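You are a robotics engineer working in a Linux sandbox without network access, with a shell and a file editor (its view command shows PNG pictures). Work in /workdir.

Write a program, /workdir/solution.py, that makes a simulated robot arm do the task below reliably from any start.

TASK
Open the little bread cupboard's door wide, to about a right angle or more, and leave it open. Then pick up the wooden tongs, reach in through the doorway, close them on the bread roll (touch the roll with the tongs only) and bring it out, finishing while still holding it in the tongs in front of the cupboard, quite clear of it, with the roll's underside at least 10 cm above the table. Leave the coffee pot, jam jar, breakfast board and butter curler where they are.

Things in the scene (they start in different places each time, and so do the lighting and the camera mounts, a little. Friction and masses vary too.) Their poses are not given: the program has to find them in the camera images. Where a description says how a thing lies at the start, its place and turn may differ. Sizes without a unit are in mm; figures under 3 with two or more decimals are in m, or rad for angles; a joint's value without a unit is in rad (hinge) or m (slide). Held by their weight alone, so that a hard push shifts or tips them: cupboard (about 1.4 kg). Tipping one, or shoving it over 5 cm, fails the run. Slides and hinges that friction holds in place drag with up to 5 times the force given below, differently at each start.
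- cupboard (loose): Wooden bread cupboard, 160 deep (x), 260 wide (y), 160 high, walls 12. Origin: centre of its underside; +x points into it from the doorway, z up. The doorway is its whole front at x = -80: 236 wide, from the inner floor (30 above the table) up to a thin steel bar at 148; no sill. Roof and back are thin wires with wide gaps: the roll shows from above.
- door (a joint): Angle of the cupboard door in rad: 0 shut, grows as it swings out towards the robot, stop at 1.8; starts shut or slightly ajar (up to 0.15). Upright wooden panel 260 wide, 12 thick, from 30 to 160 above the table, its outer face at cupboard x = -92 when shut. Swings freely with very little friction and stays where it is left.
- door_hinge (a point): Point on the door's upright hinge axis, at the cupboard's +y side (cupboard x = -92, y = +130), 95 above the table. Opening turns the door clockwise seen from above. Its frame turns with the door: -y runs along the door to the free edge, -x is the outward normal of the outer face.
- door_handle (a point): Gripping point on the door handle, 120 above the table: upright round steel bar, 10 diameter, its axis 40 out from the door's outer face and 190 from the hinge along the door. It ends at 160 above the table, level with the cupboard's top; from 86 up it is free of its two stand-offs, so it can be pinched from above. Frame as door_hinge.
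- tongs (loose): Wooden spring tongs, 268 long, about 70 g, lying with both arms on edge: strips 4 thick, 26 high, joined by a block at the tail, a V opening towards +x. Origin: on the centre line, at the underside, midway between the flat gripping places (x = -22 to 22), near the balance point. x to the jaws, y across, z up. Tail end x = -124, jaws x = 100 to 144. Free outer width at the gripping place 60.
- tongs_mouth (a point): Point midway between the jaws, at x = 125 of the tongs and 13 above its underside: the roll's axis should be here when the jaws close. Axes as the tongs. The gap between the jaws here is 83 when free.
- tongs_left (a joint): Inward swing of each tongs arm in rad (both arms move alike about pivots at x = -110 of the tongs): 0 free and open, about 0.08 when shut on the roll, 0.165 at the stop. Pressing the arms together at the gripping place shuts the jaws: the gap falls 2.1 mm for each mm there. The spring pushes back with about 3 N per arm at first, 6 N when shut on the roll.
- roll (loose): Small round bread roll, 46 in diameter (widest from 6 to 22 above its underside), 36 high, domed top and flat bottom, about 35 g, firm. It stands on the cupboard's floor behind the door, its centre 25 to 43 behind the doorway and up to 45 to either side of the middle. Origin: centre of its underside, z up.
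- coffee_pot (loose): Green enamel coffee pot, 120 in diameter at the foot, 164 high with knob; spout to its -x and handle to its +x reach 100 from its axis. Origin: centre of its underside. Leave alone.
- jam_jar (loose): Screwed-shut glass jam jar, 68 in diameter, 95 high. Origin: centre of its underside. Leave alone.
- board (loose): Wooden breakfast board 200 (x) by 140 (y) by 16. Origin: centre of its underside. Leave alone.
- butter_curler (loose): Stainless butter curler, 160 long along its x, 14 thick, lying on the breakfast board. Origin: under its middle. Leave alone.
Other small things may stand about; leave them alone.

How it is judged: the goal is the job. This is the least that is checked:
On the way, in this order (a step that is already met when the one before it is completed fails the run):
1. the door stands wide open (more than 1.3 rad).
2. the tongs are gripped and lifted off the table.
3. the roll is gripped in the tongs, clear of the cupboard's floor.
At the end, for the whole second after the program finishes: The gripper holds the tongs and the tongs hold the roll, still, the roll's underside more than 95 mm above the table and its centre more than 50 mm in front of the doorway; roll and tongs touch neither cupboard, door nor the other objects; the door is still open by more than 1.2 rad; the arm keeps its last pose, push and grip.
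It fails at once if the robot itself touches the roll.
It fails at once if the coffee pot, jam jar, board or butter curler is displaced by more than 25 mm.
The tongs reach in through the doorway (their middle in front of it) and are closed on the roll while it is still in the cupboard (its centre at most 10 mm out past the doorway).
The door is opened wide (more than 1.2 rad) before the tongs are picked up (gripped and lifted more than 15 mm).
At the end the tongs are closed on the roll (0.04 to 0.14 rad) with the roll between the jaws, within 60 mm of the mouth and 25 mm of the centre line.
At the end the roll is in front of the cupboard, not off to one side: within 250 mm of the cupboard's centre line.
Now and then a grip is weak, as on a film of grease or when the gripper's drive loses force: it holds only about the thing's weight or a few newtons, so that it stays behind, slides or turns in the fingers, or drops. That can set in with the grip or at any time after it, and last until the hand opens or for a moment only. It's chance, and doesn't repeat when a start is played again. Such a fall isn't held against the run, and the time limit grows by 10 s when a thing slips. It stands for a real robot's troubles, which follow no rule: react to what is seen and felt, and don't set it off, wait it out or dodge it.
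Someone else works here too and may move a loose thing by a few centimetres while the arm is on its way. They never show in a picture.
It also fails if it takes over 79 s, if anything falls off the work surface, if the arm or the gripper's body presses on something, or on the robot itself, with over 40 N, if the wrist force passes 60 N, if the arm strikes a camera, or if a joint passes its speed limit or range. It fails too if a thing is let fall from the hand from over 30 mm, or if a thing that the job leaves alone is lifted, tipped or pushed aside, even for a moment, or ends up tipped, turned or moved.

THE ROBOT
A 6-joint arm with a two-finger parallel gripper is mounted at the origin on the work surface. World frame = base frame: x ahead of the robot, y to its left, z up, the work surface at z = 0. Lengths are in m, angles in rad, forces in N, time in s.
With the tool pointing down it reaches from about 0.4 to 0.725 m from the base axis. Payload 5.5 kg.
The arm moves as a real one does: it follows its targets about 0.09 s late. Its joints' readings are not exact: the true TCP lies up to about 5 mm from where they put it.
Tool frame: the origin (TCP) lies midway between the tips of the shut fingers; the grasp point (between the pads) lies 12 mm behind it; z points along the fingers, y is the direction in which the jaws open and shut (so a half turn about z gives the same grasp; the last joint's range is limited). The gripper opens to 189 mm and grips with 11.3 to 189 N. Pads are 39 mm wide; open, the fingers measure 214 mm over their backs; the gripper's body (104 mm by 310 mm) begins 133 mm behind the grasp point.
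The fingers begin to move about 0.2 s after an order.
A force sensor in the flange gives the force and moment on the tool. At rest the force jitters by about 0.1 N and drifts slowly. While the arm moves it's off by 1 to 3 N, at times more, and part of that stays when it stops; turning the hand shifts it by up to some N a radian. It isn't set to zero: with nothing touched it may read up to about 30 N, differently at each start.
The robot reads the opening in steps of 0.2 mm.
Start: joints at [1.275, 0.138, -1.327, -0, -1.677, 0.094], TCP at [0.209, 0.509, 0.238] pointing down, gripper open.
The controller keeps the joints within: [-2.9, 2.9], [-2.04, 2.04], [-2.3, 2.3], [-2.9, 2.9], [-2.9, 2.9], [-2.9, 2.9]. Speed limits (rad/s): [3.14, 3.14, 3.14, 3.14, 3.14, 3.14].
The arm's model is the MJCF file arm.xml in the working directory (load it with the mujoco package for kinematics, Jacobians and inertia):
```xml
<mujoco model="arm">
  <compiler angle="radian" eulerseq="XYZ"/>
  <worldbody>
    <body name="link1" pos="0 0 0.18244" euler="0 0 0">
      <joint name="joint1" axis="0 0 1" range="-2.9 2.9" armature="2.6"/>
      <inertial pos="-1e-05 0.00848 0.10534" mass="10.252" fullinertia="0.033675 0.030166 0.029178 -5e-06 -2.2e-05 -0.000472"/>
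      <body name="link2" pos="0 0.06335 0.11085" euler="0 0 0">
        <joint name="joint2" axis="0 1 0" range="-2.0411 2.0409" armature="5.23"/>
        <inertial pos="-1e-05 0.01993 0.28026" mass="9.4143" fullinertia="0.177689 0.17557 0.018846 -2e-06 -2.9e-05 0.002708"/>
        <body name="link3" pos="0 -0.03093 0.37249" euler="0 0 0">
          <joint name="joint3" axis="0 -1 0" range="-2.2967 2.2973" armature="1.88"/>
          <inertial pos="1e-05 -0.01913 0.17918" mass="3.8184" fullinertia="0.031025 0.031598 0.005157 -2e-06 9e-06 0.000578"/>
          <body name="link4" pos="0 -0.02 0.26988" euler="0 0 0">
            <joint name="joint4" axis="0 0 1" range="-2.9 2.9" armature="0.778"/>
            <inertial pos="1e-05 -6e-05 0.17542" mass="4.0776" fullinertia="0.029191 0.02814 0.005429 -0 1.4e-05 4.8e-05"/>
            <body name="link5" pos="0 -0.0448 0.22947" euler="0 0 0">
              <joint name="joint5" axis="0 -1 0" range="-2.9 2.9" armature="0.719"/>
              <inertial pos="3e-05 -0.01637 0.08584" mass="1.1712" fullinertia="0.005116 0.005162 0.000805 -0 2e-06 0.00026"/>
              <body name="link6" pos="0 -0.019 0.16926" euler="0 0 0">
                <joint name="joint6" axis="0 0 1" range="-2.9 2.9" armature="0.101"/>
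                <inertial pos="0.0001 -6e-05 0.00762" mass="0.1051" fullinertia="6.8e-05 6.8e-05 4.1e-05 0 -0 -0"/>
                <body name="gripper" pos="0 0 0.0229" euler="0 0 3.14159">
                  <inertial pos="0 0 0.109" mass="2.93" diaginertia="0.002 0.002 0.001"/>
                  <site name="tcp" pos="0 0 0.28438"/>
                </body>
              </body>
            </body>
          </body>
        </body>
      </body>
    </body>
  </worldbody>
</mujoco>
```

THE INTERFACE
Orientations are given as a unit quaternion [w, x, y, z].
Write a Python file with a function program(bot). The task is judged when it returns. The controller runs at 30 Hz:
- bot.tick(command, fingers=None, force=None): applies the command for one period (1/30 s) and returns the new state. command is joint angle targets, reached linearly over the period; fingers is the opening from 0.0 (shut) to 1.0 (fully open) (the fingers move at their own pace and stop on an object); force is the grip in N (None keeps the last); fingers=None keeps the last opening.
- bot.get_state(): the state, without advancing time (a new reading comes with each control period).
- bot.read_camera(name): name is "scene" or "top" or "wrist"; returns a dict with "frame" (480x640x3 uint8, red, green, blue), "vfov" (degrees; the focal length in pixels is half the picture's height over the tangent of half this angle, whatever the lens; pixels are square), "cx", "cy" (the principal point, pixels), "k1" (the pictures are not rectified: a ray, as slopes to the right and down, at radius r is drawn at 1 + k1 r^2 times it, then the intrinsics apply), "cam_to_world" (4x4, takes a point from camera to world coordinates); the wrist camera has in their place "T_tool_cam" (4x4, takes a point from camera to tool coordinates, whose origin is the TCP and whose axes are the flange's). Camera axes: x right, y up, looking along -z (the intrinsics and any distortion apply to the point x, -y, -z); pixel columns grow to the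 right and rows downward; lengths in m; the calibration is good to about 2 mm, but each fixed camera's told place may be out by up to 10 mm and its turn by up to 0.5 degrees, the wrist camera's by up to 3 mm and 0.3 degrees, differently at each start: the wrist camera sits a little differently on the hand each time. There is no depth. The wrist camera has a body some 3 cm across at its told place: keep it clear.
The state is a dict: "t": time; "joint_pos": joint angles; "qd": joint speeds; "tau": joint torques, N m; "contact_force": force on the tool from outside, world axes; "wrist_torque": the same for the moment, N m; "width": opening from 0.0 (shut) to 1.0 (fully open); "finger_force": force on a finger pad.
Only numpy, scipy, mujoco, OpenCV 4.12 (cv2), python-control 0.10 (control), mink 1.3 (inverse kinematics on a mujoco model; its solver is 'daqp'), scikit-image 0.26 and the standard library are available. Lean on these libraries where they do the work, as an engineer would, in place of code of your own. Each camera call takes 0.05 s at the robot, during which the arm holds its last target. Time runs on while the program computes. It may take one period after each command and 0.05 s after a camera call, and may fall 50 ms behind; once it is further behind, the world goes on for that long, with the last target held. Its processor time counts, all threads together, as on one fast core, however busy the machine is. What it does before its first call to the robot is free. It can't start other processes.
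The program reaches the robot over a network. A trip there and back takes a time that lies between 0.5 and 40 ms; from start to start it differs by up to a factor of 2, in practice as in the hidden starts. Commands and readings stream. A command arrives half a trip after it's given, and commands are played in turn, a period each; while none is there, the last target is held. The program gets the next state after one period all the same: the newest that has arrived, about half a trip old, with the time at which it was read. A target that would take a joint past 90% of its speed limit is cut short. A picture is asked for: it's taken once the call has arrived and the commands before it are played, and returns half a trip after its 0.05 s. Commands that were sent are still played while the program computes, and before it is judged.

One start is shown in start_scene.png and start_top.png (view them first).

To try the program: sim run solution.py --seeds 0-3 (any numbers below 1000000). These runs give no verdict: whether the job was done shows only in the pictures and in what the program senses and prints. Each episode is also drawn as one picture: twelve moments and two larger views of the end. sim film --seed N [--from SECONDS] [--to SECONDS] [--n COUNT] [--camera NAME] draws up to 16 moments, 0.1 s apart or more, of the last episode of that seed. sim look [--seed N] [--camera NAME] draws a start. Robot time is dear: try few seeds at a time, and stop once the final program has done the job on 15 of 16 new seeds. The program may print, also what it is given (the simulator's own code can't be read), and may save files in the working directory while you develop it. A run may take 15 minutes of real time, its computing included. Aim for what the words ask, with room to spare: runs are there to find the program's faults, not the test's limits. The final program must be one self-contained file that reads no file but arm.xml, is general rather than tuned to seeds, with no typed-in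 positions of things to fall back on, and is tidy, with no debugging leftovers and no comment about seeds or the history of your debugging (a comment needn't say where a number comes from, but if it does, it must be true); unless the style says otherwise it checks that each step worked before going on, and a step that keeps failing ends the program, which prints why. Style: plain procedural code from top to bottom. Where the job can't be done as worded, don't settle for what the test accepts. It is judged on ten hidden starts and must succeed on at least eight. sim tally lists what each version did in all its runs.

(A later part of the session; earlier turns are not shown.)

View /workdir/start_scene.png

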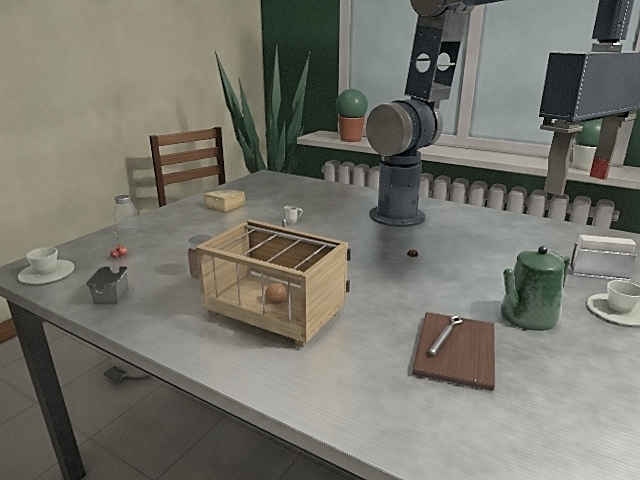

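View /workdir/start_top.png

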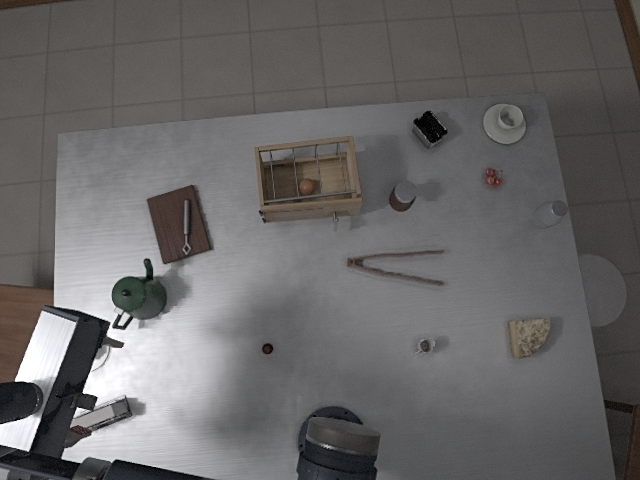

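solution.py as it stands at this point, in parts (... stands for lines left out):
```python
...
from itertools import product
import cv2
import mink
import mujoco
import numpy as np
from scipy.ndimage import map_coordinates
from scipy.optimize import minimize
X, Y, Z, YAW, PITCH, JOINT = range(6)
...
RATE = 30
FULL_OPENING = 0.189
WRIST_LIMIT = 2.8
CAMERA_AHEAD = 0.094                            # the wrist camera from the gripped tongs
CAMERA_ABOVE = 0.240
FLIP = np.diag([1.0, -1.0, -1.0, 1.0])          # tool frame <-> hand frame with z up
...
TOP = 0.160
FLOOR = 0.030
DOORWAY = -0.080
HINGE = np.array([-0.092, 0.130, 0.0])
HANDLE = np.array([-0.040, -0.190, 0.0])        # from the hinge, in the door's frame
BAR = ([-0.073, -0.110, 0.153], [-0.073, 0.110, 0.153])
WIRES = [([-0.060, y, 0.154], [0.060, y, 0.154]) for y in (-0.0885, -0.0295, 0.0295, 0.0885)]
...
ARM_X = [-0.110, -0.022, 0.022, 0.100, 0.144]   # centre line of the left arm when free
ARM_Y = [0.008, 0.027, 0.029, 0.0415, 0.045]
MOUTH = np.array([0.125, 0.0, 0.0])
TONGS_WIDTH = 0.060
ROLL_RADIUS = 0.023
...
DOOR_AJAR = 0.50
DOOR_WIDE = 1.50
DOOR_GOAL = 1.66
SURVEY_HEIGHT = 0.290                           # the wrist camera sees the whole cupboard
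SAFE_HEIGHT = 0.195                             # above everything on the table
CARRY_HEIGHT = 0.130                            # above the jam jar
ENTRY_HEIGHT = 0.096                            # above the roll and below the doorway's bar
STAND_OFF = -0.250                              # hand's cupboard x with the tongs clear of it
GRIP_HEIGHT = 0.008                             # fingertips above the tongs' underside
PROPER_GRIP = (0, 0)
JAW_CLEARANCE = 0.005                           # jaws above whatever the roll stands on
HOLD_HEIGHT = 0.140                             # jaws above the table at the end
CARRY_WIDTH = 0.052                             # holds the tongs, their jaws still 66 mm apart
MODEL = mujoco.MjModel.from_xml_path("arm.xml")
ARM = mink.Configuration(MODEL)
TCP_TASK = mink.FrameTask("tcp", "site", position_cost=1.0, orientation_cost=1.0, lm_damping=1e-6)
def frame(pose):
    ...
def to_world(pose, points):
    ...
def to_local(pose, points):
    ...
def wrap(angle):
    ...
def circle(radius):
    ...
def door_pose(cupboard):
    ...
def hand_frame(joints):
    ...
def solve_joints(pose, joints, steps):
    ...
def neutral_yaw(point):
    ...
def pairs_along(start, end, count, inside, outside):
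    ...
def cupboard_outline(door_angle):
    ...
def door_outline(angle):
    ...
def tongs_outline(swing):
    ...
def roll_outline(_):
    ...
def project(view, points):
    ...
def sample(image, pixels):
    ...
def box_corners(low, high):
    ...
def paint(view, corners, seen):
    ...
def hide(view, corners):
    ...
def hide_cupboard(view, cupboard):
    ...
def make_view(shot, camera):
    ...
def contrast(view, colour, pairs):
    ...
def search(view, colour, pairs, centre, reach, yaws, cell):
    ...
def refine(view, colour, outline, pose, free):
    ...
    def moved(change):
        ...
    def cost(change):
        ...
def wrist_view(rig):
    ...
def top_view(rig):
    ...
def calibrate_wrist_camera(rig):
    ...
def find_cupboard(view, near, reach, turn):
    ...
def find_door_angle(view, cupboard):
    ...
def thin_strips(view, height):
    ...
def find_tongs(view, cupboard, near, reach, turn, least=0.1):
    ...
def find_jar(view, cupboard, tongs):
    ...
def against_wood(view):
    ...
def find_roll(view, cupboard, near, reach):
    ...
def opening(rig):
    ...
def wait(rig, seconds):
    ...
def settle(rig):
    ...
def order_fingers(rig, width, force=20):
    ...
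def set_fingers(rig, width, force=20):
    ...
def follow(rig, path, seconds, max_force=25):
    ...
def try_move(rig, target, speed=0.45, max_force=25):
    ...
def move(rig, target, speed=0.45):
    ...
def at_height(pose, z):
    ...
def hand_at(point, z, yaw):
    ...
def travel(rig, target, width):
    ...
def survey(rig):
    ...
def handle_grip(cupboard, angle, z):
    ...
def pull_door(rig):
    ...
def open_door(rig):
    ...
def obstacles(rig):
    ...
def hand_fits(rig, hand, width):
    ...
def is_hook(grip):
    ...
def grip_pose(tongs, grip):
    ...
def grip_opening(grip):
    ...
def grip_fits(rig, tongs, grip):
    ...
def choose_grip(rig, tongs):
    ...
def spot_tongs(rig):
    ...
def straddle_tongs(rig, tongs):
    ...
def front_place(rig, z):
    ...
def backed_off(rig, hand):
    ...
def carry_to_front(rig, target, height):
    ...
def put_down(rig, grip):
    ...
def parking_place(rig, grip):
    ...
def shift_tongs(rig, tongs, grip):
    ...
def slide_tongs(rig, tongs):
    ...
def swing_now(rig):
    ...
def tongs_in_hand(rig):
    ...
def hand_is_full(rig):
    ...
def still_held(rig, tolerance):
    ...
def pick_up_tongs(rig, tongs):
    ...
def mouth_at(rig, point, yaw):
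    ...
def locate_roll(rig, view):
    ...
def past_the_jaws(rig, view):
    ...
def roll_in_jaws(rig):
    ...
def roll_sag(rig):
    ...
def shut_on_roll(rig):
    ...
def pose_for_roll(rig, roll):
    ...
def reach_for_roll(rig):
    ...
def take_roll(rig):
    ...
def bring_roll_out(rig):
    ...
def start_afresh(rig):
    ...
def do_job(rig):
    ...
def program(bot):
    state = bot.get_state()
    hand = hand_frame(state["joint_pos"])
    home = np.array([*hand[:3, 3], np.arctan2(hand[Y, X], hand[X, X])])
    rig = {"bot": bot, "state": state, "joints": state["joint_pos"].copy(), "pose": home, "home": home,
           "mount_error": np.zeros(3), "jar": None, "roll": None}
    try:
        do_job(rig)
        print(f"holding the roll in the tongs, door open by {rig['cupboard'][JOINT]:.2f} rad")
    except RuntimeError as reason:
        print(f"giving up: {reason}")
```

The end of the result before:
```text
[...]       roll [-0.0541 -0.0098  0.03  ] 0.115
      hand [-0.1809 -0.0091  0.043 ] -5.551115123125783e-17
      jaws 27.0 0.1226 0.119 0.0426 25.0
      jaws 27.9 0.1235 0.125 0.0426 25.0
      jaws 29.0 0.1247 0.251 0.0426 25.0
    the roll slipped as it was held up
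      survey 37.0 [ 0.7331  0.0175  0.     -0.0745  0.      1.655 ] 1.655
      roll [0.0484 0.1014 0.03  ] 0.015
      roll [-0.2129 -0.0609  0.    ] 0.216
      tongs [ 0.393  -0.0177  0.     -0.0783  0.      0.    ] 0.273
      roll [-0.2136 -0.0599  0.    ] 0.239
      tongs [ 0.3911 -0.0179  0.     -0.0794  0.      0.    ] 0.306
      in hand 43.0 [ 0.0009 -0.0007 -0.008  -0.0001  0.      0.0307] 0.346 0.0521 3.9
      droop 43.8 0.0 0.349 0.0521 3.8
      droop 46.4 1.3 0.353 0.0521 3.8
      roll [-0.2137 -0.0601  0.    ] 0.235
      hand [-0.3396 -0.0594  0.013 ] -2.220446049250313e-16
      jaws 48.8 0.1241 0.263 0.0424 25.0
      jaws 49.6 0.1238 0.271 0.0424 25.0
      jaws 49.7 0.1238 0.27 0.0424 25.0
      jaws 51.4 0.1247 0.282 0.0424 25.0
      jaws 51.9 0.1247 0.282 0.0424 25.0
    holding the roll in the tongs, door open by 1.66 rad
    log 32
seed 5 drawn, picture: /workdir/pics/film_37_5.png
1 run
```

```bash
cd /workdir; cp solution.py solution_dev.py; grep -v '# DEV' solution_dev.py > solution.py; wc -l solution.py; sed -n '1,70p;420,900p' solution.py; awk 'length>120' solution.py
```

```text
948 solution.py
"""Open the bread cupboard, pick up the tongs and bring the roll out with them.

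Things are found by fitting their outlines to colour ratios of the pictures, in which
wood and bread stand out from steel whatever the light. The hand always points down, so
its pose is (x, y, z, yaw); its own x axis points to the side the wrist camera is on.
A thing's pose is (x, y, z, yaw, pitch, joint), where joint is the door's angle for the
cupboard and the arms' swing for the tongs. Lengths are in m, angles in rad.
"""
from itertools import product

import cv2
import mink
import mujoco
import numpy as np
from scipy.ndimage import map_coordinates
from scipy.optimize import minimize

X, Y, Z, YAW, PITCH, JOINT = range(6)

# Robot
RATE = 30
FULL_OPENING = 0.189
WRIST_LIMIT = 2.8
CAMERA_AHEAD = 0.094                            # the wrist camera from the gripped tongs
CAMERA_ABOVE = 0.240
FLIP = np.diag([1.0, -1.0, -1.0, 1.0])          # tool frame <-> hand frame with z up

# Cupboard, in its own frame
TOP = 0.160
FLOOR = 0.030
DOORWAY = -0.080
HINGE = np.array([-0.092, 0.130, 0.0])
HANDLE = np.array([-0.040, -0.190, 0.0])        # from the hinge, in the door's frame
BAR = ([-0.073, -0.110, 0.153], [-0.073, 0.110, 0.153])
WIRES = [([-0.060, y, 0.154], [0.060, y, 0.154]) for y in (-0.0885, -0.0295, 0.0295, 0.0885)]

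# Tongs, in their own frame
ARM_X = [-0.110, -0.022, 0.022, 0.100, 0.144]   # centre line of the left arm when free
ARM_Y = [0.008, 0.027, 0.029, 0.0415, 0.045]
MOUTH = np.array([0.125, 0.0, 0.0])
TONGS_WIDTH = 0.060
ROLL_RADIUS = 0.023

# The plan
DOOR_AJAR = 0.50
DOOR_WIDE = 1.50
DOOR_GOAL = 1.66
SURVEY_HEIGHT = 0.290                           # the wrist camera sees the whole cupboard
SAFE_HEIGHT = 0.195                             # above everything on the table
CARRY_HEIGHT = 0.130                            # above the jam jar
ENTRY_HEIGHT = 0.096                            # above the roll and below the doorway's bar
STAND_OFF = -0.250                              # hand's cupboard x with the tongs clear of it
GRIP_HEIGHT = 0.008                             # fingertips above the tongs' underside
PROPER_GRIP = (0, 0)
JAW_CLEARANCE = 0.005                           # jaws above whatever the roll stands on
HOLD_HEIGHT = 0.140                             # jaws above the table at the end
CARRY_WIDTH = 0.052                             # holds the tongs, their jaws still 66 mm apart

MODEL = mujoco.MjModel.from_xml_path("arm.xml")
ARM = mink.Configuration(MODEL)
TCP_TASK = mink.FrameTask("tcp", "site", position_cost=1.0, orientation_cost=1.0, lm_damping=1e-6)


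# ---------------------------------------------------------------- geometry

def frame(pose):
    """4x4 matrix of a pose; positive pitch dips the +x end."""
    c, s = np.cos(pose[YAW]), np.sin(pose[YAW])
    cp, sp = (np.cos(pose[PITCH]), np.sin(pose[PITCH])) if len(pose) > PITCH else (1.0, 0.0)
    return np.array([[c * cp, -s, c * sp, pose[X]],
    """Move in a straight line at this peak speed; False if something is in the way."""
    start = rig["pose"]
    change = np.asarray(target, float) - start
    if np.abs(change).max() < 0.0003:
        return True
    distance = np.linalg.norm(change[:3])
    swivel = neutral_yaw(target) - neutral_yaw(start)
    turn = max(abs(swivel), abs(swivel - change[YAW]))      # of the first and of the last joint
    seconds = max(0.3, 1.9 * distance / speed, 2 * np.sqrt(distance), 1.9 * turn / 2.0)
    return follow(rig, lambda s: start + s * change, seconds, max_force)


def move(rig, target, speed=0.45):
    if not try_move(rig, target, speed):
        raise RuntimeError("the hand ran into something")


def at_height(pose, z):
    return np.array([pose[X], pose[Y], z, pose[YAW]])


def hand_at(point, z, yaw):
    """Hand pose over a point, with the yaw taken as the last joint can best reach it."""
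    return np.array([point[X], point[Y], z, neutral_yaw(point) + wrap(yaw - neutral_yaw(point))])


def travel(rig, target, width):
    """Raise the empty hand clear of everything, then take it to a high target and to this opening."""
    move(rig, at_height(rig["pose"], max(rig["pose"][Z], SAFE_HEIGHT)))
    order_fingers(rig, width)
    move(rig, target)
    settle(rig)


# ---------------------------------------------------------------- the door

def survey(rig):
    """Look down on the cupboard, update its pose and door angle, and return the view."""
    for _ in range(3):
        cupboard = rig["cupboard"]
        point = to_world(cupboard, [0.012 - CAMERA_AHEAD, 0, 0])
        point *= min(1, 0.70 / np.linalg.norm(point))
        travel(rig, hand_at(point, SURVEY_HEIGHT, cupboard[YAW]), FULL_OPENING)
        view = wrist_view(rig)
        found = find_cupboard(view, cupboard, 0.07, 0.3)
        angle = None if found is None else find_door_angle(view, found)
        if angle is not None:
            rig["cupboard"] = np.append(found[:JOINT], angle)
            if np.linalg.norm(found[:2] - cupboard[:2]) < 0.02:
                return view
    raise RuntimeError("the wrist camera cannot make out the cupboard and its door")


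def handle_grip(cupboard, angle, z):
    """Hand pose on the handle, the pads parallel to the door."""
    door = door_pose(np.append(cupboard[:JOINT], angle))
    return hand_at(to_world(door, HANDLE), z, door[YAW] + np.pi / 2)


def pull_door(rig):
    """One try at swinging the door open by its handle."""
    cupboard = rig["cupboard"]
    start = cupboard[JOINT]
    travel(rig, handle_grip(cupboard, start, SAFE_HEIGHT), 0.034)
    again = find_cupboard(wrist_view(rig), cupboard, 0.05, 0.15) if start < DOOR_AJAR else None
    if again is not None and np.linalg.norm(again[:2] - cupboard[:2]) > 0.007:
        print("the cupboard has been moved")
        return
    if not try_move(rig, handle_grip(cupboard, start, 0.125), speed=0.12, max_force=8):
        print("the fingers met something on the way to the handle")
        return
    set_fingers(rig, 0, force=12)
    if 0.006 < opening(rig) < 0.015:
        # With a little play the bar can slide along the pads, so that an inexact arc
        # does not drag the loose cupboard along.
        set_fingers(rig, opening(rig) + 0.002)
        follow(rig, lambda s: handle_grip(cupboard, start + s * (DOOR_GOAL - start), 0.125),
               1.0 + 1.2 * abs(DOOR_GOAL - start), max_force=12)
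        wait(rig, 0.2)
        cupboard[JOINT] = DOOR_GOAL
    else:
        print("the fingers missed the handle")
    set_fingers(rig, 0.030)


def open_door(rig):
    """Open the door unless it is seen to stand wide open. Returns the last view of the cupboard."""
    view = survey(rig)
    for _ in range(4):
        if rig["cupboard"][JOINT] > DOOR_WIDE:
            break
        pull_door(rig)
        view = survey(rig)
    if rig["cupboard"][JOINT] <= DOOR_WIDE:
        raise RuntimeError("the door will not open wide")
    return view


# ---------------------------------------------------------------- the tongs

def obstacles(rig):
    """Points along the top edges of the things a low hand might meet."""
    cupboard = rig["cupboard"]
    walls = np.linspace([[DOORWAY, -0.13, TOP]] * 2, [[DOORWAY, 0.13, TOP], [0.08, -0.13, TOP]], 30)
    door = np.linspace([0.012, 0, TOP], [0.012, -0.26, TOP], 30)
    points = [to_world(cupboard, walls.reshape(-1, 3)), to_world(door_pose(cupboard), door)]
    if rig["jar"] is not None:
        points.append(rig["jar"] + circle(0.034) + [0, 0, 0.095])
    if rig["roll"] is not None:
        points.append(rig["roll"] + circle(ROLL_RADIUS + 0.005) + [0, 0, 0.040])
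    return np.vstack(points)


def hand_fits(rig, hand, width):
    """Whether the arm can take this low pose, the fingers this far apart, without touching anything."""
    points = to_local(hand, obstacles(rig))
    # Half length, half width and height above the fingertips of fingers, finger slides and body.
    for length, across, height in ((0.020, width / 2 + 0.020, 0), (0.025, width / 2 + 0.062, 0.131),
                                   (0.052, 0.155, 0.145)):
        under = (np.abs(points[:, :2]) < np.add([length, across], 0.007)).all(axis=1)
        if (points[under, Z] > height - 0.005).any():
            return False
    return abs(hand[YAW] - neutral_yaw(hand)) < WRIST_LIMIT and 0.345 < np.hypot(hand[X], hand[Y]) < 0.76


# A grip on the tongs is (place along them, turn of the hand). With a quarter turn it is no
# grip but a hook: the shut fingers stand between the arms and can slide the tongs sideways.

def is_hook(grip):
    return abs(grip[1]) == np.pi / 2


def grip_pose(tongs, grip):
    point = to_world(tongs, [grip[0], 0, GRIP_HEIGHT])
    return hand_at(point, point[Z], tongs[YAW] + grip[1])


def grip_opening(grip):
    """Opening at which the fingers clear the free tongs."""
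    return 0.0 if is_hook(grip) else 2 * np.interp(grip[0] + 0.02, ARM_X, ARM_Y) + 0.019


def grip_fits(rig, tongs, grip):
    return hand_fits(rig, grip_pose(tongs, grip), grip_opening(grip))


def choose_grip(rig, tongs):
    """The proper grip if there is room for it, else the nearest makeshift one."""
    grips = [(along, turn) for along in (0, -0.03, 0.03, -0.05, 0.05, -0.07, 0.07, -0.09, 0.09) for turn in (0, np.pi)]
    hooks = [(along, turn) for along in (0.01, 0, 0.03, -0.02, 0.05) for turn in (np.pi / 2, -np.pi / 2)]
    for grip in grips + hooks:
        if grip_fits(rig, tongs, grip):
            return grip
    raise RuntimeError("the tongs lie where the hand cannot get at them")


def spot_tongs(rig):
    """Find lost tongs: below the hand, or else with the top camera, the arm swung out of its way."""
    move(rig, at_height(rig["pose"], SURVEY_HEIGHT))
    settle(rig)
    tongs = find_tongs(wrist_view(rig), rig["cupboard"], rig["pose"], 0.2, np.pi, least=0.15)
    if tongs is None:
        travel(rig, rig["home"], FULL_OPENING)
        tongs = find_tongs(top_view(rig), rig["cupboard"], [0.45, 0, 0, 0], 0.55, np.pi, least=0.04)
    if tongs is None:
        raise RuntimeError("the tongs are nowhere to be seen")
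    return tongs


def straddle_tongs(rig, tongs):
    """Bring the open fingers down round the tongs, following them if they are moved.

    Returns their pose, None if they are not found, and the grip, None if it was not reached.
    """
    turn = 0 if abs(wrap(tongs[YAW] - neutral_yaw(tongs))) < WRIST_LIMIT else np.pi
    travel(rig, hand_at(tongs, SAFE_HEIGHT, tongs[YAW] + turn), grip_opening(PROPER_GRIP))
    view = wrist_view(rig)
    tongs = find_tongs(view, rig["cupboard"], tongs, 0.12, np.pi)
    if tongs is None:
        return None, None
    jar = find_jar(view, rig["cupboard"], tongs)
    rig["jar"] = rig["jar"] if jar is None else jar
    if rig["roll"][Z] == 0:
        # Moving the tongs may have pushed a fallen roll along.
        roll = find_roll(view, rig["cupboard"], rig["roll"], 0.12)
        rig["roll"] = rig["roll"] if roll is None else roll
    for _ in range(4):
        grip = choose_grip(rig, tongs)
        hand = grip_pose(tongs, grip)
        order_fingers(rig, grip_opening(grip))
        if np.linalg.norm(hand[:2] - rig["pose"][:2]) > 0.02 or abs(hand[YAW] - rig["pose"][YAW]) > 0.2:
            travel(rig, at_height(hand, SAFE_HEIGHT), grip_opening(grip))
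        move(rig, at_height(hand, hand[Z] + 0.10))
        settle(rig)
        last, tongs = tongs, find_tongs(wrist_view(rig), rig["cupboard"], tongs, 0.06, 0.5)
        if tongs is None:
            return None, None
        if np.linalg.norm(tongs[:2] - last[:2]) > 0.006 or abs(wrap(tongs[YAW] - last[YAW])) > 0.05:
            continue
        hand = grip_pose(tongs, grip)
        if (try_move(rig, at_height(hand, hand[Z] + 0.03), speed=0.2, max_force=8)
                and try_move(rig, hand, speed=0.06, max_force=6)):
            settle(rig)
            return tongs, grip
        print("the fingers met something on the way to the tongs")
        break
    return tongs, None


def front_place(rig, z):
    """A point before the doorway where the tongs can be turned or laid down."""
    return to_world(rig["cupboard"], [STAND_OFF, -0.06, z])


def backed_off(rig, hand):
    """The hand's pose drawn straight back from the cupboard until the tongs are clear of it."""
    point = to_local(rig["cupboard"], hand[:3])
    point[X] = min(point[X], STAND_OFF)
    return np.array([*to_world(rig["cupboard"], point), hand[YAW]])


def carry_to_front(rig, target, height):
    """Take the tongs to above a target, backing away from the cupboard before turning them."""
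    move(rig, at_height(rig["pose"], height), speed=0.25)
    move(rig, backed_off(rig, rig["pose"]), speed=0.3)
    move(rig, at_height(target, height), speed=0.3)


def put_down(rig, grip):
    """Lower the tongs until they lie on the table, and let go."""
    if rig["pose"][Z] > 0.05:
        try_move(rig, at_height(rig["pose"], 0.04), speed=0.2, max_force=14)
    try_move(rig, at_height(rig["pose"], GRIP_HEIGHT), speed=0.06, max_force=14)
    set_fingers(rig, grip_opening(grip))
    if hand_is_full(rig):
        set_fingers(rig, grip_opening(grip) + 0.02)


def parking_place(rig, grip):
    """A pose before the cupboard in which the tongs can be laid down and gripped properly again."""
    roll_on_table = rig["roll"] is not None and rig["roll"][Z] == 0
    for y in (-0.06, -0.10, -0.14):
        for turn in sorted(np.arange(-2.0, 2.01, 0.1), key=abs):
            place = np.array([*to_world(rig["cupboard"], [STAND_OFF, y, 0]), rig["cupboard"][YAW] + turn, 0, 0])
            if roll_on_table and (np.abs(to_local(place, rig["roll"])[:2]) < [0.175, 0.08]).all():
                continue
            if grip_fits(rig, place, grip) and grip_fits(rig, place, PROPER_GRIP):
                return place
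    raise RuntimeError("there is no room to lay the tongs down")


def shift_tongs(rig, tongs, grip):
    """Carry awkwardly lying tongs to the front in a makeshift grip. Returns where they should now lie."""
    print("laying the tongs down where they can be gripped properly")
    place = parking_place(rig, grip)
    # Away from the balance point it takes a hard grip to keep the tongs level, but jaws
    # that lean into the cupboard must stay open: the roll may be between them.
    light = CARRY_WIDTH + grip_opening(grip) - grip_opening(PROPER_GRIP)
    set_fingers(rig, light if grip[0] == 0 or tongs[PITCH] else 0, force=25)
    if hand_is_full(rig):
        carry_to_front(rig, grip_pose(place, grip), ENTRY_HEIGHT if tongs[PITCH] else SAFE_HEIGHT)
    if not hand_is_full(rig):
        print("the tongs are not in the hand")
        set_fingers(rig, grip_opening(grip))
        return None
    put_down(rig, grip)
    return place


def slide_tongs(rig, tongs):
    """Slide the hooked tongs away from the open door. Returns where they should now lie."""
    print("sliding the tongs away from the door")
    aside = max(0.03, to_local(rig["cupboard"], tongs[:3])[Y] + 0.075)
    shift = frame(rig["cupboard"])[:3, Y] * -aside
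    try_move(rig, rig["pose"] + [*shift, 0], speed=0.1, max_force=8)
    return tongs + [*shift, 0, 0, 0]


def swing_now(rig):
    return (TONGS_WIDTH - opening(rig)) / (-2 * ARM_X[0])


def tongs_in_hand(rig):
    """Pose of the just gripped tongs in the hand's frame, or None if they are not where they should be."""
    view = thin_strips(wrist_view(rig)["in_hand"], 0)
    pose, score = refine(view, "wood", tongs_outline, [0, 0, -GRIP_HEIGHT, 0, 0, swing_now(rig)], [X, Y, YAW, JOINT])
    squeezed = hand_is_full(rig) and abs(opening(rig) - CARRY_WIDTH) < 0.003
    return pose if squeezed and score > 0.08 and abs(pose[X]) < 0.009 else None


def hand_is_full(rig):
    return rig["state"]["finger_force"] > 0.5 and opening(rig) > 0.008


def still_held(rig, tolerance):
    """Whether the tongs are in the fingers, their mouth within tolerance of the level it was gripped at."""
    settle(rig)
    view, held = thin_strips(wrist_view(rig)["in_hand"], 0), rig["held"]
    outline = tongs_outline(held[JOINT])
    pitches = np.arange(-0.6, 0.9, 0.01)
    scores = [contrast(view, "wood", to_world([*held[:PITCH], pitch], outline)) for pitch in pitches]
    return hand_is_full(rig) and max(scores) > 0.08 and abs(pitches[np.argmax(scores)]) * MOUTH[X] < tolerance


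def pick_up_tongs(rig, tongs):
    """Grip the tongs at their gripping places and lift them a little."""
    for _ in range(6):
        tongs, grip = straddle_tongs(rig, spot_tongs(rig) if tongs is None else tongs)
        if grip is None:
            continue
        if grip != PROPER_GRIP or tongs[PITCH]:
            tongs = slide_tongs(rig, tongs) if is_hook(grip) else shift_tongs(rig, tongs, grip)
            continue
        set_fingers(rig, CARRY_WIDTH)
        rig["held"] = tongs_in_hand(rig)
        if rig["held"] is not None:
            move(rig, at_height(rig["pose"], 0.03), speed=0.1)
            if still_held(rig, 0.007):
                rig["rest"] = tongs
                return
        print("the tongs do not sit right in the fingers")
        put_down(rig, PROPER_GRIP)
    raise RuntimeError("the tongs cannot be picked up")


# ---------------------------------------------------------------- the roll

def mouth_at(rig, point, yaw):
    """Hand pose that brings the tongs' underside at their mouth to a point."""
    offset = to_world([0, 0, 0, yaw], to_world(rig["held"], MOUTH))
    return np.array([*(point - offset), yaw])


def locate_roll(rig, view):
    """The roll on the cupboard's floor in a survey's view or, if it has fallen out, on the table in front."""
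    cupboard = rig["cupboard"]
    floor = dict(view, seen=np.zeros_like(view["seen"]))
    paint(floor, to_world(cupboard, box_corners([-0.085, -0.118, FLOOR], [0.06, 0.118, FLOOR + 0.02])), 1.0)
    roll = find_roll(floor, cupboard, to_world(cupboard, [-0.02, 0, FLOOR]), 0.095)
    if roll is None:
        travel(rig, hand_at(front_place(rig, 0), SURVEY_HEIGHT, cupboard[YAW]), FULL_OPENING)
        roll = find_roll(wrist_view(rig), cupboard, front_place(rig, 0), 0.18)
    if roll is None:
        raise RuntimeError("the roll is nowhere to be seen")
    return roll


def past_the_jaws(rig, view):
    """The view with the jaws of the held tongs masked."""
    view = dict(view, seen=view["seen"].copy())
    y = ARM_Y[-1] - swing_now(rig) * (ARM_X[-1] - ARM_X[0])
    for side in ([1, 1, 1], [1, -1, 1]):
        jaw = side * box_corners([0.04, y - 0.002, 0], [ARM_X[-1] + 0.003, y + 0.004, 0.026])
        hide(view, to_world(rig["pose"], to_world(rig["held"], jaw)))
    return view


def roll_in_jaws(rig):
    """How far along the tongs the gripped roll appears, or None if it is not between the jaws."""
    settle(rig)
    view = past_the_jaws(rig, wrist_view(rig))
    along = np.arange(0.080, 0.150, 0.0003)
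    centres = to_world(rig["pose"], to_world(rig["held"], along[:, None] * [1, 0, 0] - [0, 0, JAW_CLEARANCE]))
    if to_local(rig["cupboard"], centres[-1])[X] > DOORWAY:
        view = against_wood(view)
    outline = roll_outline(0)
    scores = [contrast(view, "crust", centre + outline) for centre in centres]
    return along[np.argmax(scores)] if shut_on_roll(rig) and max(scores) > 0.035 else None


def roll_sag(rig):
    """How far the roll has sunk since it was gripped; infinite if it is gone.

    As the tongs pivot between the pads, the roll appears to draw nearer to the fingers.
    """
    ahead = roll_in_jaws(rig)
    if ahead is None:
        return np.inf
    arm = rig["roll_ahead"] = max(rig["roll_ahead"], ahead)
    pitch = np.linspace(0, 1, 50)
    shrink = CAMERA_ABOVE / (CAMERA_ABOVE + arm * np.sin(pitch))
    appears = CAMERA_AHEAD + (arm * np.cos(pitch) - CAMERA_AHEAD) * shrink
    return np.interp(-ahead, -appears, arm * np.sin(pitch))


def shut_on_roll(rig):
    return 0.06 < swing_now(rig) < 0.115


def pose_for_roll(rig, roll):
    """Hand pose with the open jaws round the roll, as squarely as walls, door and bar allow."""
    cupboard = rig["cupboard"]
    inside = roll[Z] > 0
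    # Coming in aslant keeps the hand away from the door when the roll is on that side.
    liked = np.clip((to_local(cupboard, roll)[Y] - 0.015) / MOUTH[X], 0, 0.3)
    slants = sorted(np.arange(-0.3, 0.4, 0.05) if inside else np.arange(-1, 2, 0.1), key=lambda s: abs(s - liked))
    tips = to_world(rig["held"], [[ARM_X[-1], y, 0] for y in (-0.038, 0.038)])
    for short, aside in product((0, 0.005, 0.010), (0, 0.003, -0.003, 0.006, -0.006)):
        for slant in slants:
            yaw = cupboard[YAW] + slant
            hand = mouth_at(rig, to_world([*roll, yaw], [-short, aside, JAW_CLEARANCE]), yaw)
            between_walls = np.abs(to_local(cupboard, to_world(hand, tips))[:, Y]).max() < 0.113
            if (between_walls or not inside) and hand_fits(rig, hand, CARRY_WIDTH):
                return hand
    raise RuntimeError("the roll lies where the tongs cannot get at it")


def reach_for_roll(rig):
    """Go in above the roll, line up on it and lower the jaws round it. Returns what went wrong, if anything."""
    hand = pose_for_roll(rig, rig["roll"])
    carry_to_front(rig, np.array([*front_place(rig, 0), hand[YAW]]), CARRY_HEIGHT)
    move(rig, backed_off(rig, at_height(hand, ENTRY_HEIGHT)), speed=0.25)
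    if not still_held(rig, 0.012):
        return "the tongs slipped on the way"
    for _ in range(4):
        if not try_move(rig, at_height(hand, ENTRY_HEIGHT), speed=0.2, max_force=8):
            return "the tongs met something on the way in"
        settle(rig)
        if not hand_is_full(rig):
            return "the tongs slipped above the roll"
        last = rig["roll"]
        roll = find_roll(past_the_jaws(rig, wrist_view(rig)), rig["cupboard"], last, 0.05 if last[Z] > 0 else 0.12)
        if roll is None:
            return "the roll is not where it was"
        rig["roll"] = roll
        hand = pose_for_roll(rig, roll)
        if np.linalg.norm(roll - last) < 0.006:
            break
    if not (try_move(rig, at_height(hand, ENTRY_HEIGHT), speed=0.1, max_force=8)
            and try_move(rig, hand, speed=0.1, max_force=8)):
        return "the tongs met something on the way down"
    return None if hand_is_full(rig) else "the tongs slipped on the way down"


def take_roll(rig):
    """Shut the tongs on the roll and lift it a little. If that fails, leave it standing and say why."""
    settle(rig)
    low = rig["pose"]
    set_fingers(rig, 0, force=25)
    rig["roll_ahead"] = roll_in_jaws(rig)
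    if rig["roll_ahead"] is not None:
        move(rig, at_height(low, low[Z] + 0.032), speed=0.1)
        if roll_sag(rig) < 0.02:
            return None
        try_move(rig, low, speed=0.08, max_force=10)
    set_fingers(rig, CARRY_WIDTH)
    return "the roll did not come up with the tongs"


def bring_roll_out(rig):
    """Carry the roll out in front of the cupboard and hold it up. Returns what went wrong, if anything."""
    cupboard = rig["cupboard"]
    move(rig, backed_off(rig, rig["pose"]), speed=0.15)
    if roll_sag(rig) > 0.025:
        return "the roll slipped on the way out"
    goal = to_world(cupboard, [DOORWAY - 0.095, -0.01, HOLD_HEIGHT])
    move(rig, mouth_at(rig, goal, cupboard[YAW]), speed=0.15)
    sag = roll_sag(rig)
    for _ in range(3):
        if sag > 0.045:
            break
        if sag > 0.010:
            move(rig, mouth_at(rig, goal + [0, 0, sag], cupboard[YAW]), speed=0.1)
        wait(rig, 0.4)
        before, sag = sag, roll_sag(rig)
        if abs(sag - before) < 0.005:
            return None
    return "the roll slipped as it was held up"


def start_afresh(rig):
    """Lay down whatever is still in the hand. Returns where the tongs should now lie, if known."""
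    if not hand_is_full(rig):
        print("the tongs have dropped")
        return None
    try_move(rig, backed_off(rig, rig["pose"]), speed=0.12, max_force=10)
    if rig["roll"] is None and not shut_on_roll(rig):
        # A fallen roll may lie anywhere in front, so the tongs go back to where they came from.
        place, height = rig["rest"], SAFE_HEIGHT
    else:
        place, height = parking_place(rig, PROPER_GRIP), max(rig["pose"][Z], 0.06)
```

```bash
cd /workdir; python - <<'E'
s=open('solution_dev.py').read()
a='''    return np.array([*to_world(rig["cupboard"], point), hand[YAW]])
'''
assert s.count(a)==1
s=s.replace(a,'''    point = to_world(rig["cupboard"], point)
    return np.array([*point, np.clip(hand[YAW], neutral_yaw(point) - WRIST_LIMIT, neutral_yaw(point) + WRIST_LIMIT)])
''')
s=s.replace('''    rig = {"bot": bot,''','''    # All that is known so far: the last readings and targets, and where things were last seen.
    rig = {"bot": bot,''')
open('solution_dev.py','w').write(s)
E
grep -v '# DEV' solution_dev.py > solution.py; sim run solution.py --seeds 1000-1007
```

```text
seed 1000: ran (35.76 s, 0.48 s of it while the program computed)
  peaks (forces smoothed over 0.04 s; joint_speed as a share of its limit): {'wrist_N': 4.29, 'joint_speed': 0.62}; upsets: ['tongs was moved 30 mm at 4.8 s']
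  printed:
    holding the roll in the tongs, door open by 1.62 rad
seed 1001: ran (32.31 s, 0.57 s of it while the program computed)
  peaks (forces smoothed over 0.04 s; joint_speed as a share of its limit): {'wrist_N': 4.15, 'joint_speed': 0.62}; upsets: ['tongs was moved 31 mm at 15.2 s']
  printed:
    holding the roll in the tongs, door open by 1.63 rad
seed 1002: ran (33.61 s, 0.45 s of it while the program computed)
  peaks (forces smoothed over 0.04 s; joint_speed as a share of its limit): {'wrist_N': 4.14, 'joint_speed': 0.61}
  printed:
    holding the roll in the tongs, door open by 1.65 rad
seed 1003: ran (33.82 s, 0.47 s of it while the program computed)
  peaks (forces smoothed over 0.04 s; joint_speed as a share of its limit): {'wrist_N': 4.61, 'joint_speed': 0.62}; upsets: ['tongs was moved 34 mm at 5.5 s']
  printed:
    holding the roll in the tongs, door open by 1.64 rad
seed 1004: ran (34.56 s, 0.53 s of it while the program computed)
  peaks (forces smoothed over 0.04 s; joint_speed as a share of its limit): {'wrist_N': 4.08, 'joint_speed': 0.62}; upsets: ['tongs was moved 32 mm at 15.4 s']
  printed:
    holding the roll in the tongs, door open by 1.64 rad
seed 1005: ran (33.08 s, 0.38 s of it while the program computed)
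  peaks (forces smoothed over 0.04 s; joint_speed as a share of its limit): {'wrist_N': 5.34, 'joint_speed': 0.62}
  printed:
    holding the roll in the tongs, door open by 1.64 rad
seed 1006: ran (34.45 s, 0.51 s of it while the program computed)
  peaks (forces smoothed over 0.04 s; joint_speed as a share of its limit): {'wrist_N': 5.24, 'joint_speed': 0.61}; upsets: ['tongs was moved 27 mm at 14.8 s']
  printed:
    holding the roll in the tongs, door open by 1.63 rad
seed 1007: ran (34.08 s, 0.56 s of it while the program computed)
  peaks (forces smoothed over 0.04 s; joint_speed as a share of its limit): {'wrist_N': 5.32, 'joint_speed': 0.62}; upsets: ['tongs was moved 19 mm at 14.4 s']
  printed:
    holding the roll in the tongs, door open by 1.61 rad
seed 1000 drawn, picture: /workdir/pics/film_45_1000.png
seed 1001 drawn, picture: /workdir/pics/film_45_1001.png
seed 1002 drawn, picture: /workdir/pics/film_45_1002.png
seed 1003 drawn, picture: /workdir/pics/film_45_1003.png
seed 1004 drawn, picture: /workdir/pics/film_45_1004.png
seed 1005 drawn, picture: /workdir/pics/film_45_1005.png
seed 1006 drawn, picture: /workdir/pics/film_45_1006.png
seed 1007 drawn, picture: /workdir/pics/film_45_1007.png
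8 run
```

```bash
cd /workdir; sim run solution.py --seeds 1008-1015; python -c "
import cv2,numpy as np,glob
I=[cv2.resize(cv2.imread(sorted(glob.glob(f'pics/film_*_{s}.png'))[-1])[675:],None,fx=.55,fy=.55,interpolation=cv2.INTER_AREA) for s in range(1000,1016)]
I+=[0*I[0]]*2
cv2.imwrite('m1.png',np.vstack([np.hstack(I[i:i+3]) for i in range(0,18,3)]))"
```

View /workdir/m1.png

```text
seed 1008: ran (32.74 s, 0.6 s of it while the program computed)
  peaks (forces smoothed over 0.04 s; joint_speed as a share of its limit): {'wrist_N': 4.99, 'joint_speed': 0.61}; upsets: ['tongs was moved 19 mm at 14.5 s']
  printed:
    holding the roll in the tongs, door open by 1.65 rad
seed 1009: ran (35.4 s, 0.54 s of it while the program computed)
  peaks (forces smoothed over 0.04 s; joint_speed as a share of its limit): {'wrist_N': 4.54, 'joint_speed': 0.63}; upsets: ['tongs was moved 32 mm at 15.0 s']
  printed:
    holding the roll in the tongs, door open by 1.63 rad
seed 1010: ran (34.25 s, 0.56 s of it while the program computed)
  peaks (forces smoothed over 0.04 s; joint_speed as a share of its limit): {'wrist_N': 5.07, 'joint_speed': 0.63}
  printed:
    holding the roll in the tongs, door open by 1.63 rad
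seed 1011: ran (32.97 s, 0.47 s of it while the program computed)
  peaks (forces smoothed over 0.04 s; joint_speed as a share of its limit): {'wrist_N': 4.27, 'joint_speed': 0.62}; upsets: ['tongs was moved 32 mm at 14.4 s']
  printed:
    holding the roll in the tongs, door open by 1.60 rad
seed 1012: ran (34.68 s, 0.49 s of it while the program computed)
  peaks (forces smoothed over 0.04 s; joint_speed as a share of its limit): {'wrist_N': 4.11, 'joint_speed': 0.62}
  printed:
    holding the roll in the tongs, door open by 1.63 rad
seed 1013: ran (34.39 s, 0.54 s of it while the program computed)
  peaks (forces smoothed over 0.04 s; joint_speed as a share of its limit): {'wrist_N': 5.01, 'joint_speed': 0.61}; upsets: ['tongs was moved 30 mm at 14.9 s']
  printed:
    holding the roll in the tongs, door open by 1.64 rad
seed 1014: ran (33.12 s, 0.53 s of it while the program computed)
  peaks (forces smoothed over 0.04 s; joint_speed as a share of its limit): {'wrist_N': 5.51, 'joint_speed': 0.62}
  printed:
    holding the roll in the tongs, door open by 1.65 rad
seed 1015: ran (32.98 s, 0.52 s of it while the program computed)
  peaks (forces smoothed over 0.04 s; joint_speed as a share of its limit): {'wrist_N': 5.06, 'joint_speed': 0.62}; upsets: ['tongs was moved 29 mm at 14.7 s']
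  printed:
    holding the roll in the tongs, door open by 1.64 rad
seed 1008 drawn, picture: /workdir/pics/film_53_1008.png
seed 1009 drawn, picture: /workdir/pics/film_53_1009.png
seed 1010 drawn, picture: /workdir/pics/film_53_1010.png
seed 1011 drawn, picture: /workdir/pics/film_53_1011.png
seed 1012 drawn, picture: /workdir/pics/film_53_1012.png
seed 1013 drawn, picture: /workdir/pics/film_53_1013.png
seed 1014 drawn, picture: /workdir/pics/film_53_1014.png
seed 1015 drawn, picture: /workdir/pics/film_53_1015.png
8 run
```

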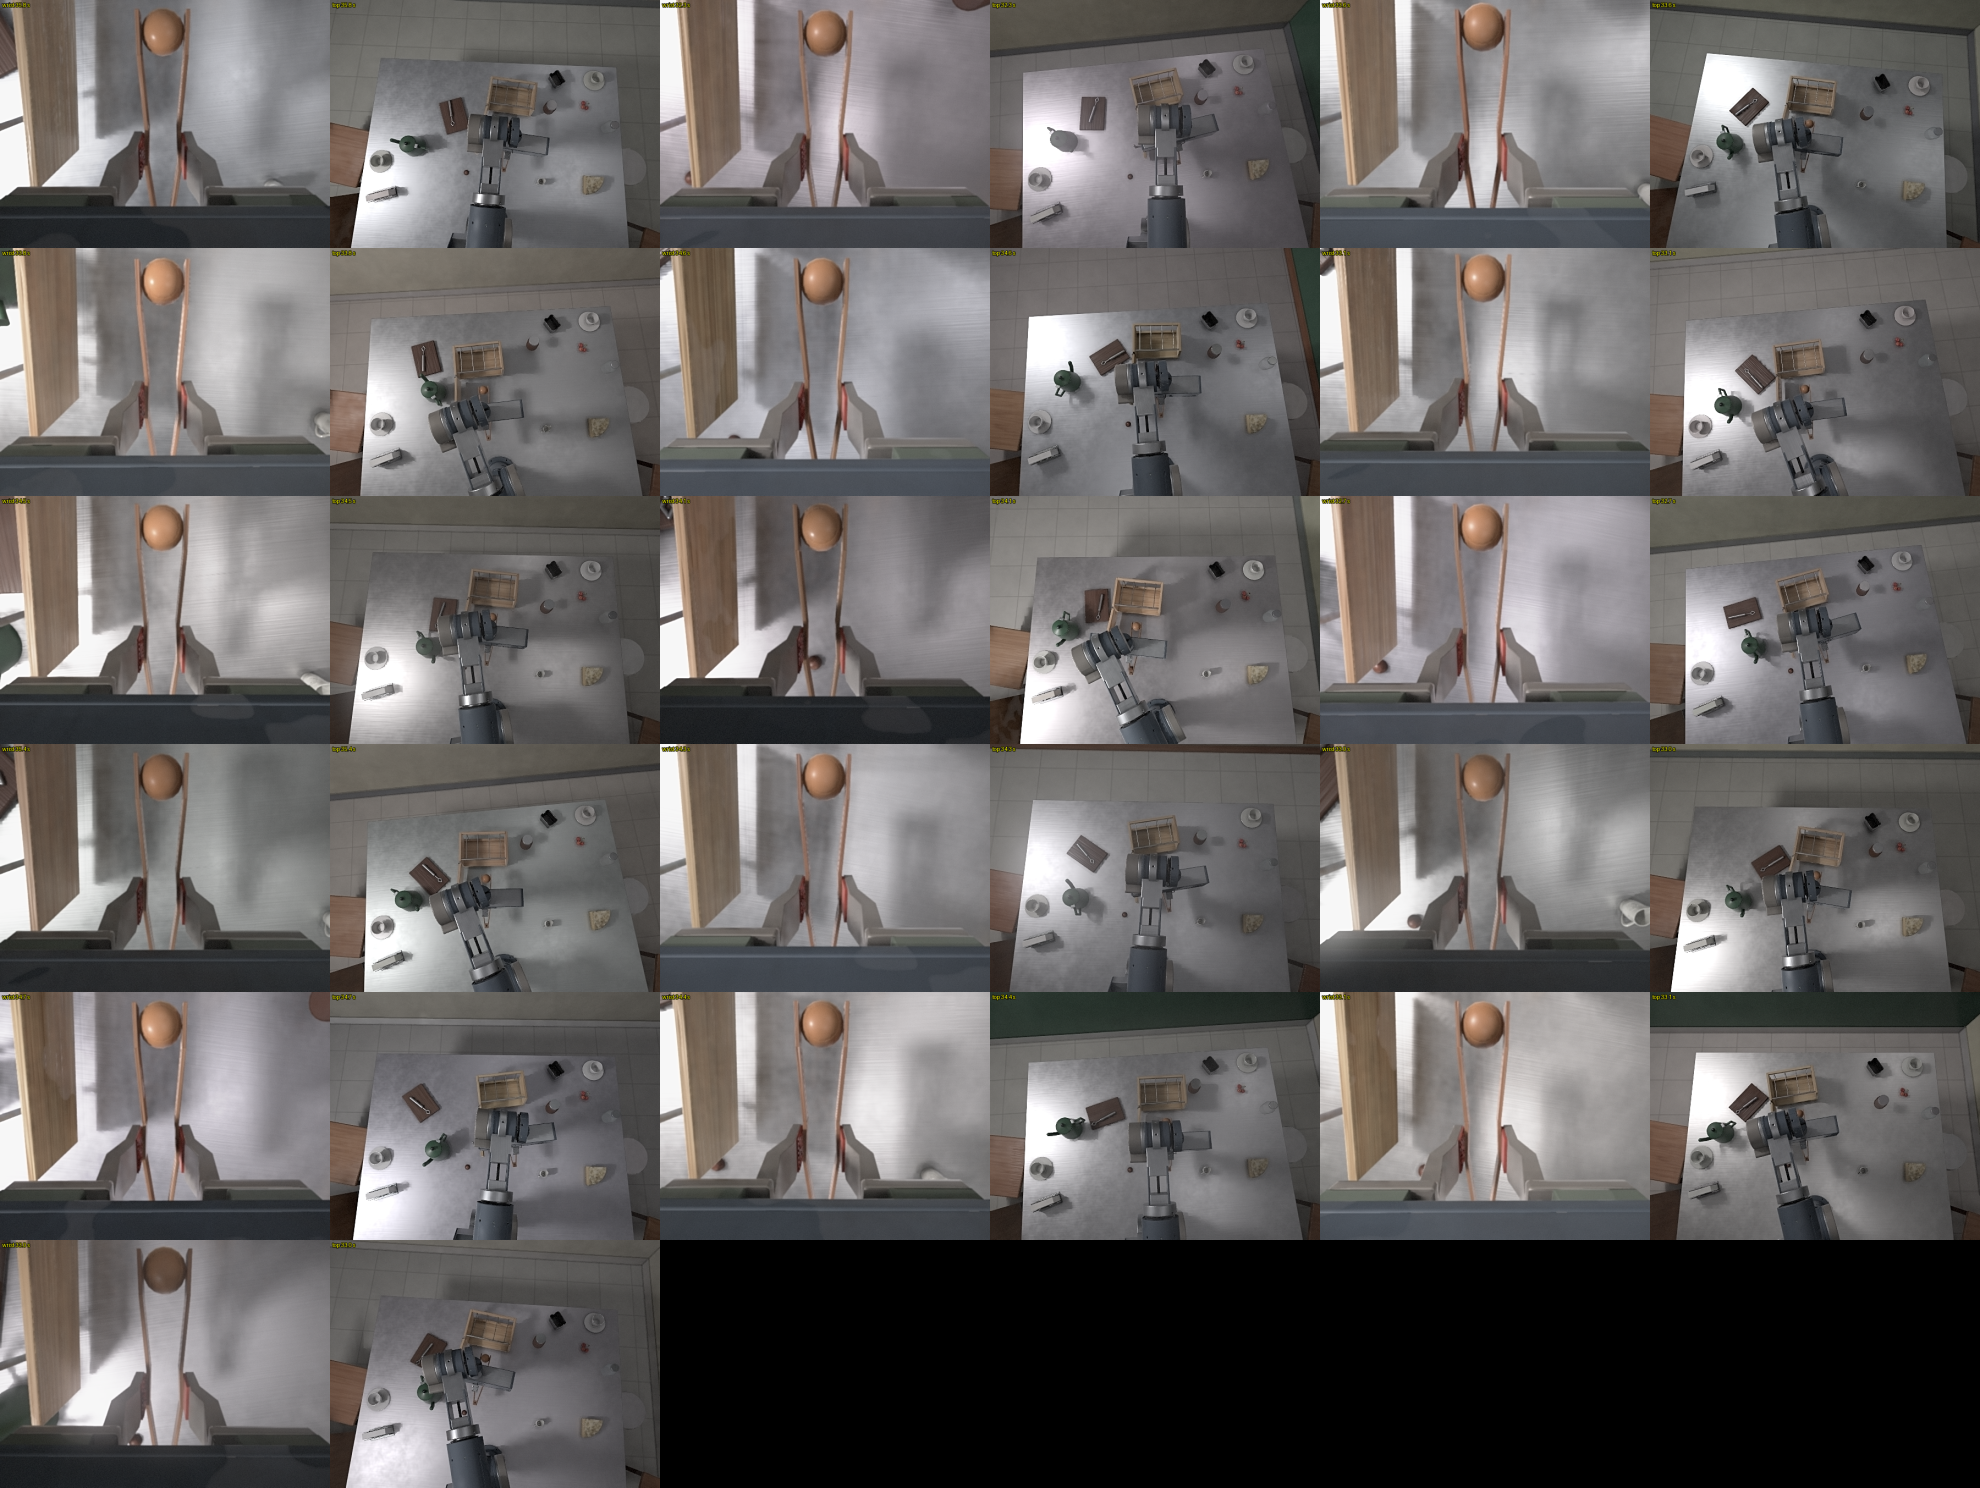

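```bash
cd /workdir; sim tally; grep -n -i -E 'seed|DEV|debug' solution.py; grep -n 'open(' solution.py
```

```text
versions 1-5: 14 runs
version 6, dev.py: 4 runs, on seeds 1,31,83,123; peak wrist force 10 N, highest fall 1 mm, largest shift of a thing to be left alone 0 mm
version 7, dev.py: 1 runs, on seeds 3; peak wrist force 34 N, highest fall 60 mm, largest shift of a thing to be left alone 0 mm
version 8, dev.py: 1 runs, on seeds 0; peak wrist force 6 N, highest fall 42 mm, largest shift of a thing to be left alone 0 mm
version 9, dev.py: 1 runs, on seeds 3; peak wrist force 7 N, highest fall 60 mm, largest shift of a thing to be left alone 0 mm
version 10, dev.py: 1 runs, on seeds 4; peak wrist force 20 N, highest fall 47 mm, largest shift of a thing to be left alone 0 mm
version 11, dev.py: 1 runs, on seeds 0; peak wrist force 28 N, highest fall 110 mm, largest shift of a thing to be left alone 0 mm
version 12, dev.py: 1 runs, on seeds 4; peak wrist force 8 N, highest fall 47 mm, largest shift of a thing to be left alone 0 mm
version 13, dev.py: 1 runs, on seeds 0; peak wrist force 5 N, highest fall 98 mm, largest shift of a thing to be left alone 0 mm
version 14, dev.py: 8 runs, on seeds 200-207; peak wrist force 8 N, highest fall 0 mm, largest shift of a thing to be left alone 0 mm
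version 15, dev.py: 3 runs, on seeds 201-202,206; peak wrist force 5 N, highest fall 0 mm, largest shift of a thing to be left alone 0 mm
version 16, dev.py: 1 runs, on seeds 5; peak wrist force 10 N, highest fall 1 mm, largest shift of a thing to be left alone 0 mm
version 17, solution.py as it stands: 16 runs, on seeds 1000-1015; peak wrist force 6 N, highest fall 0 mm, largest shift of a thing to be left alone 0 mm
```

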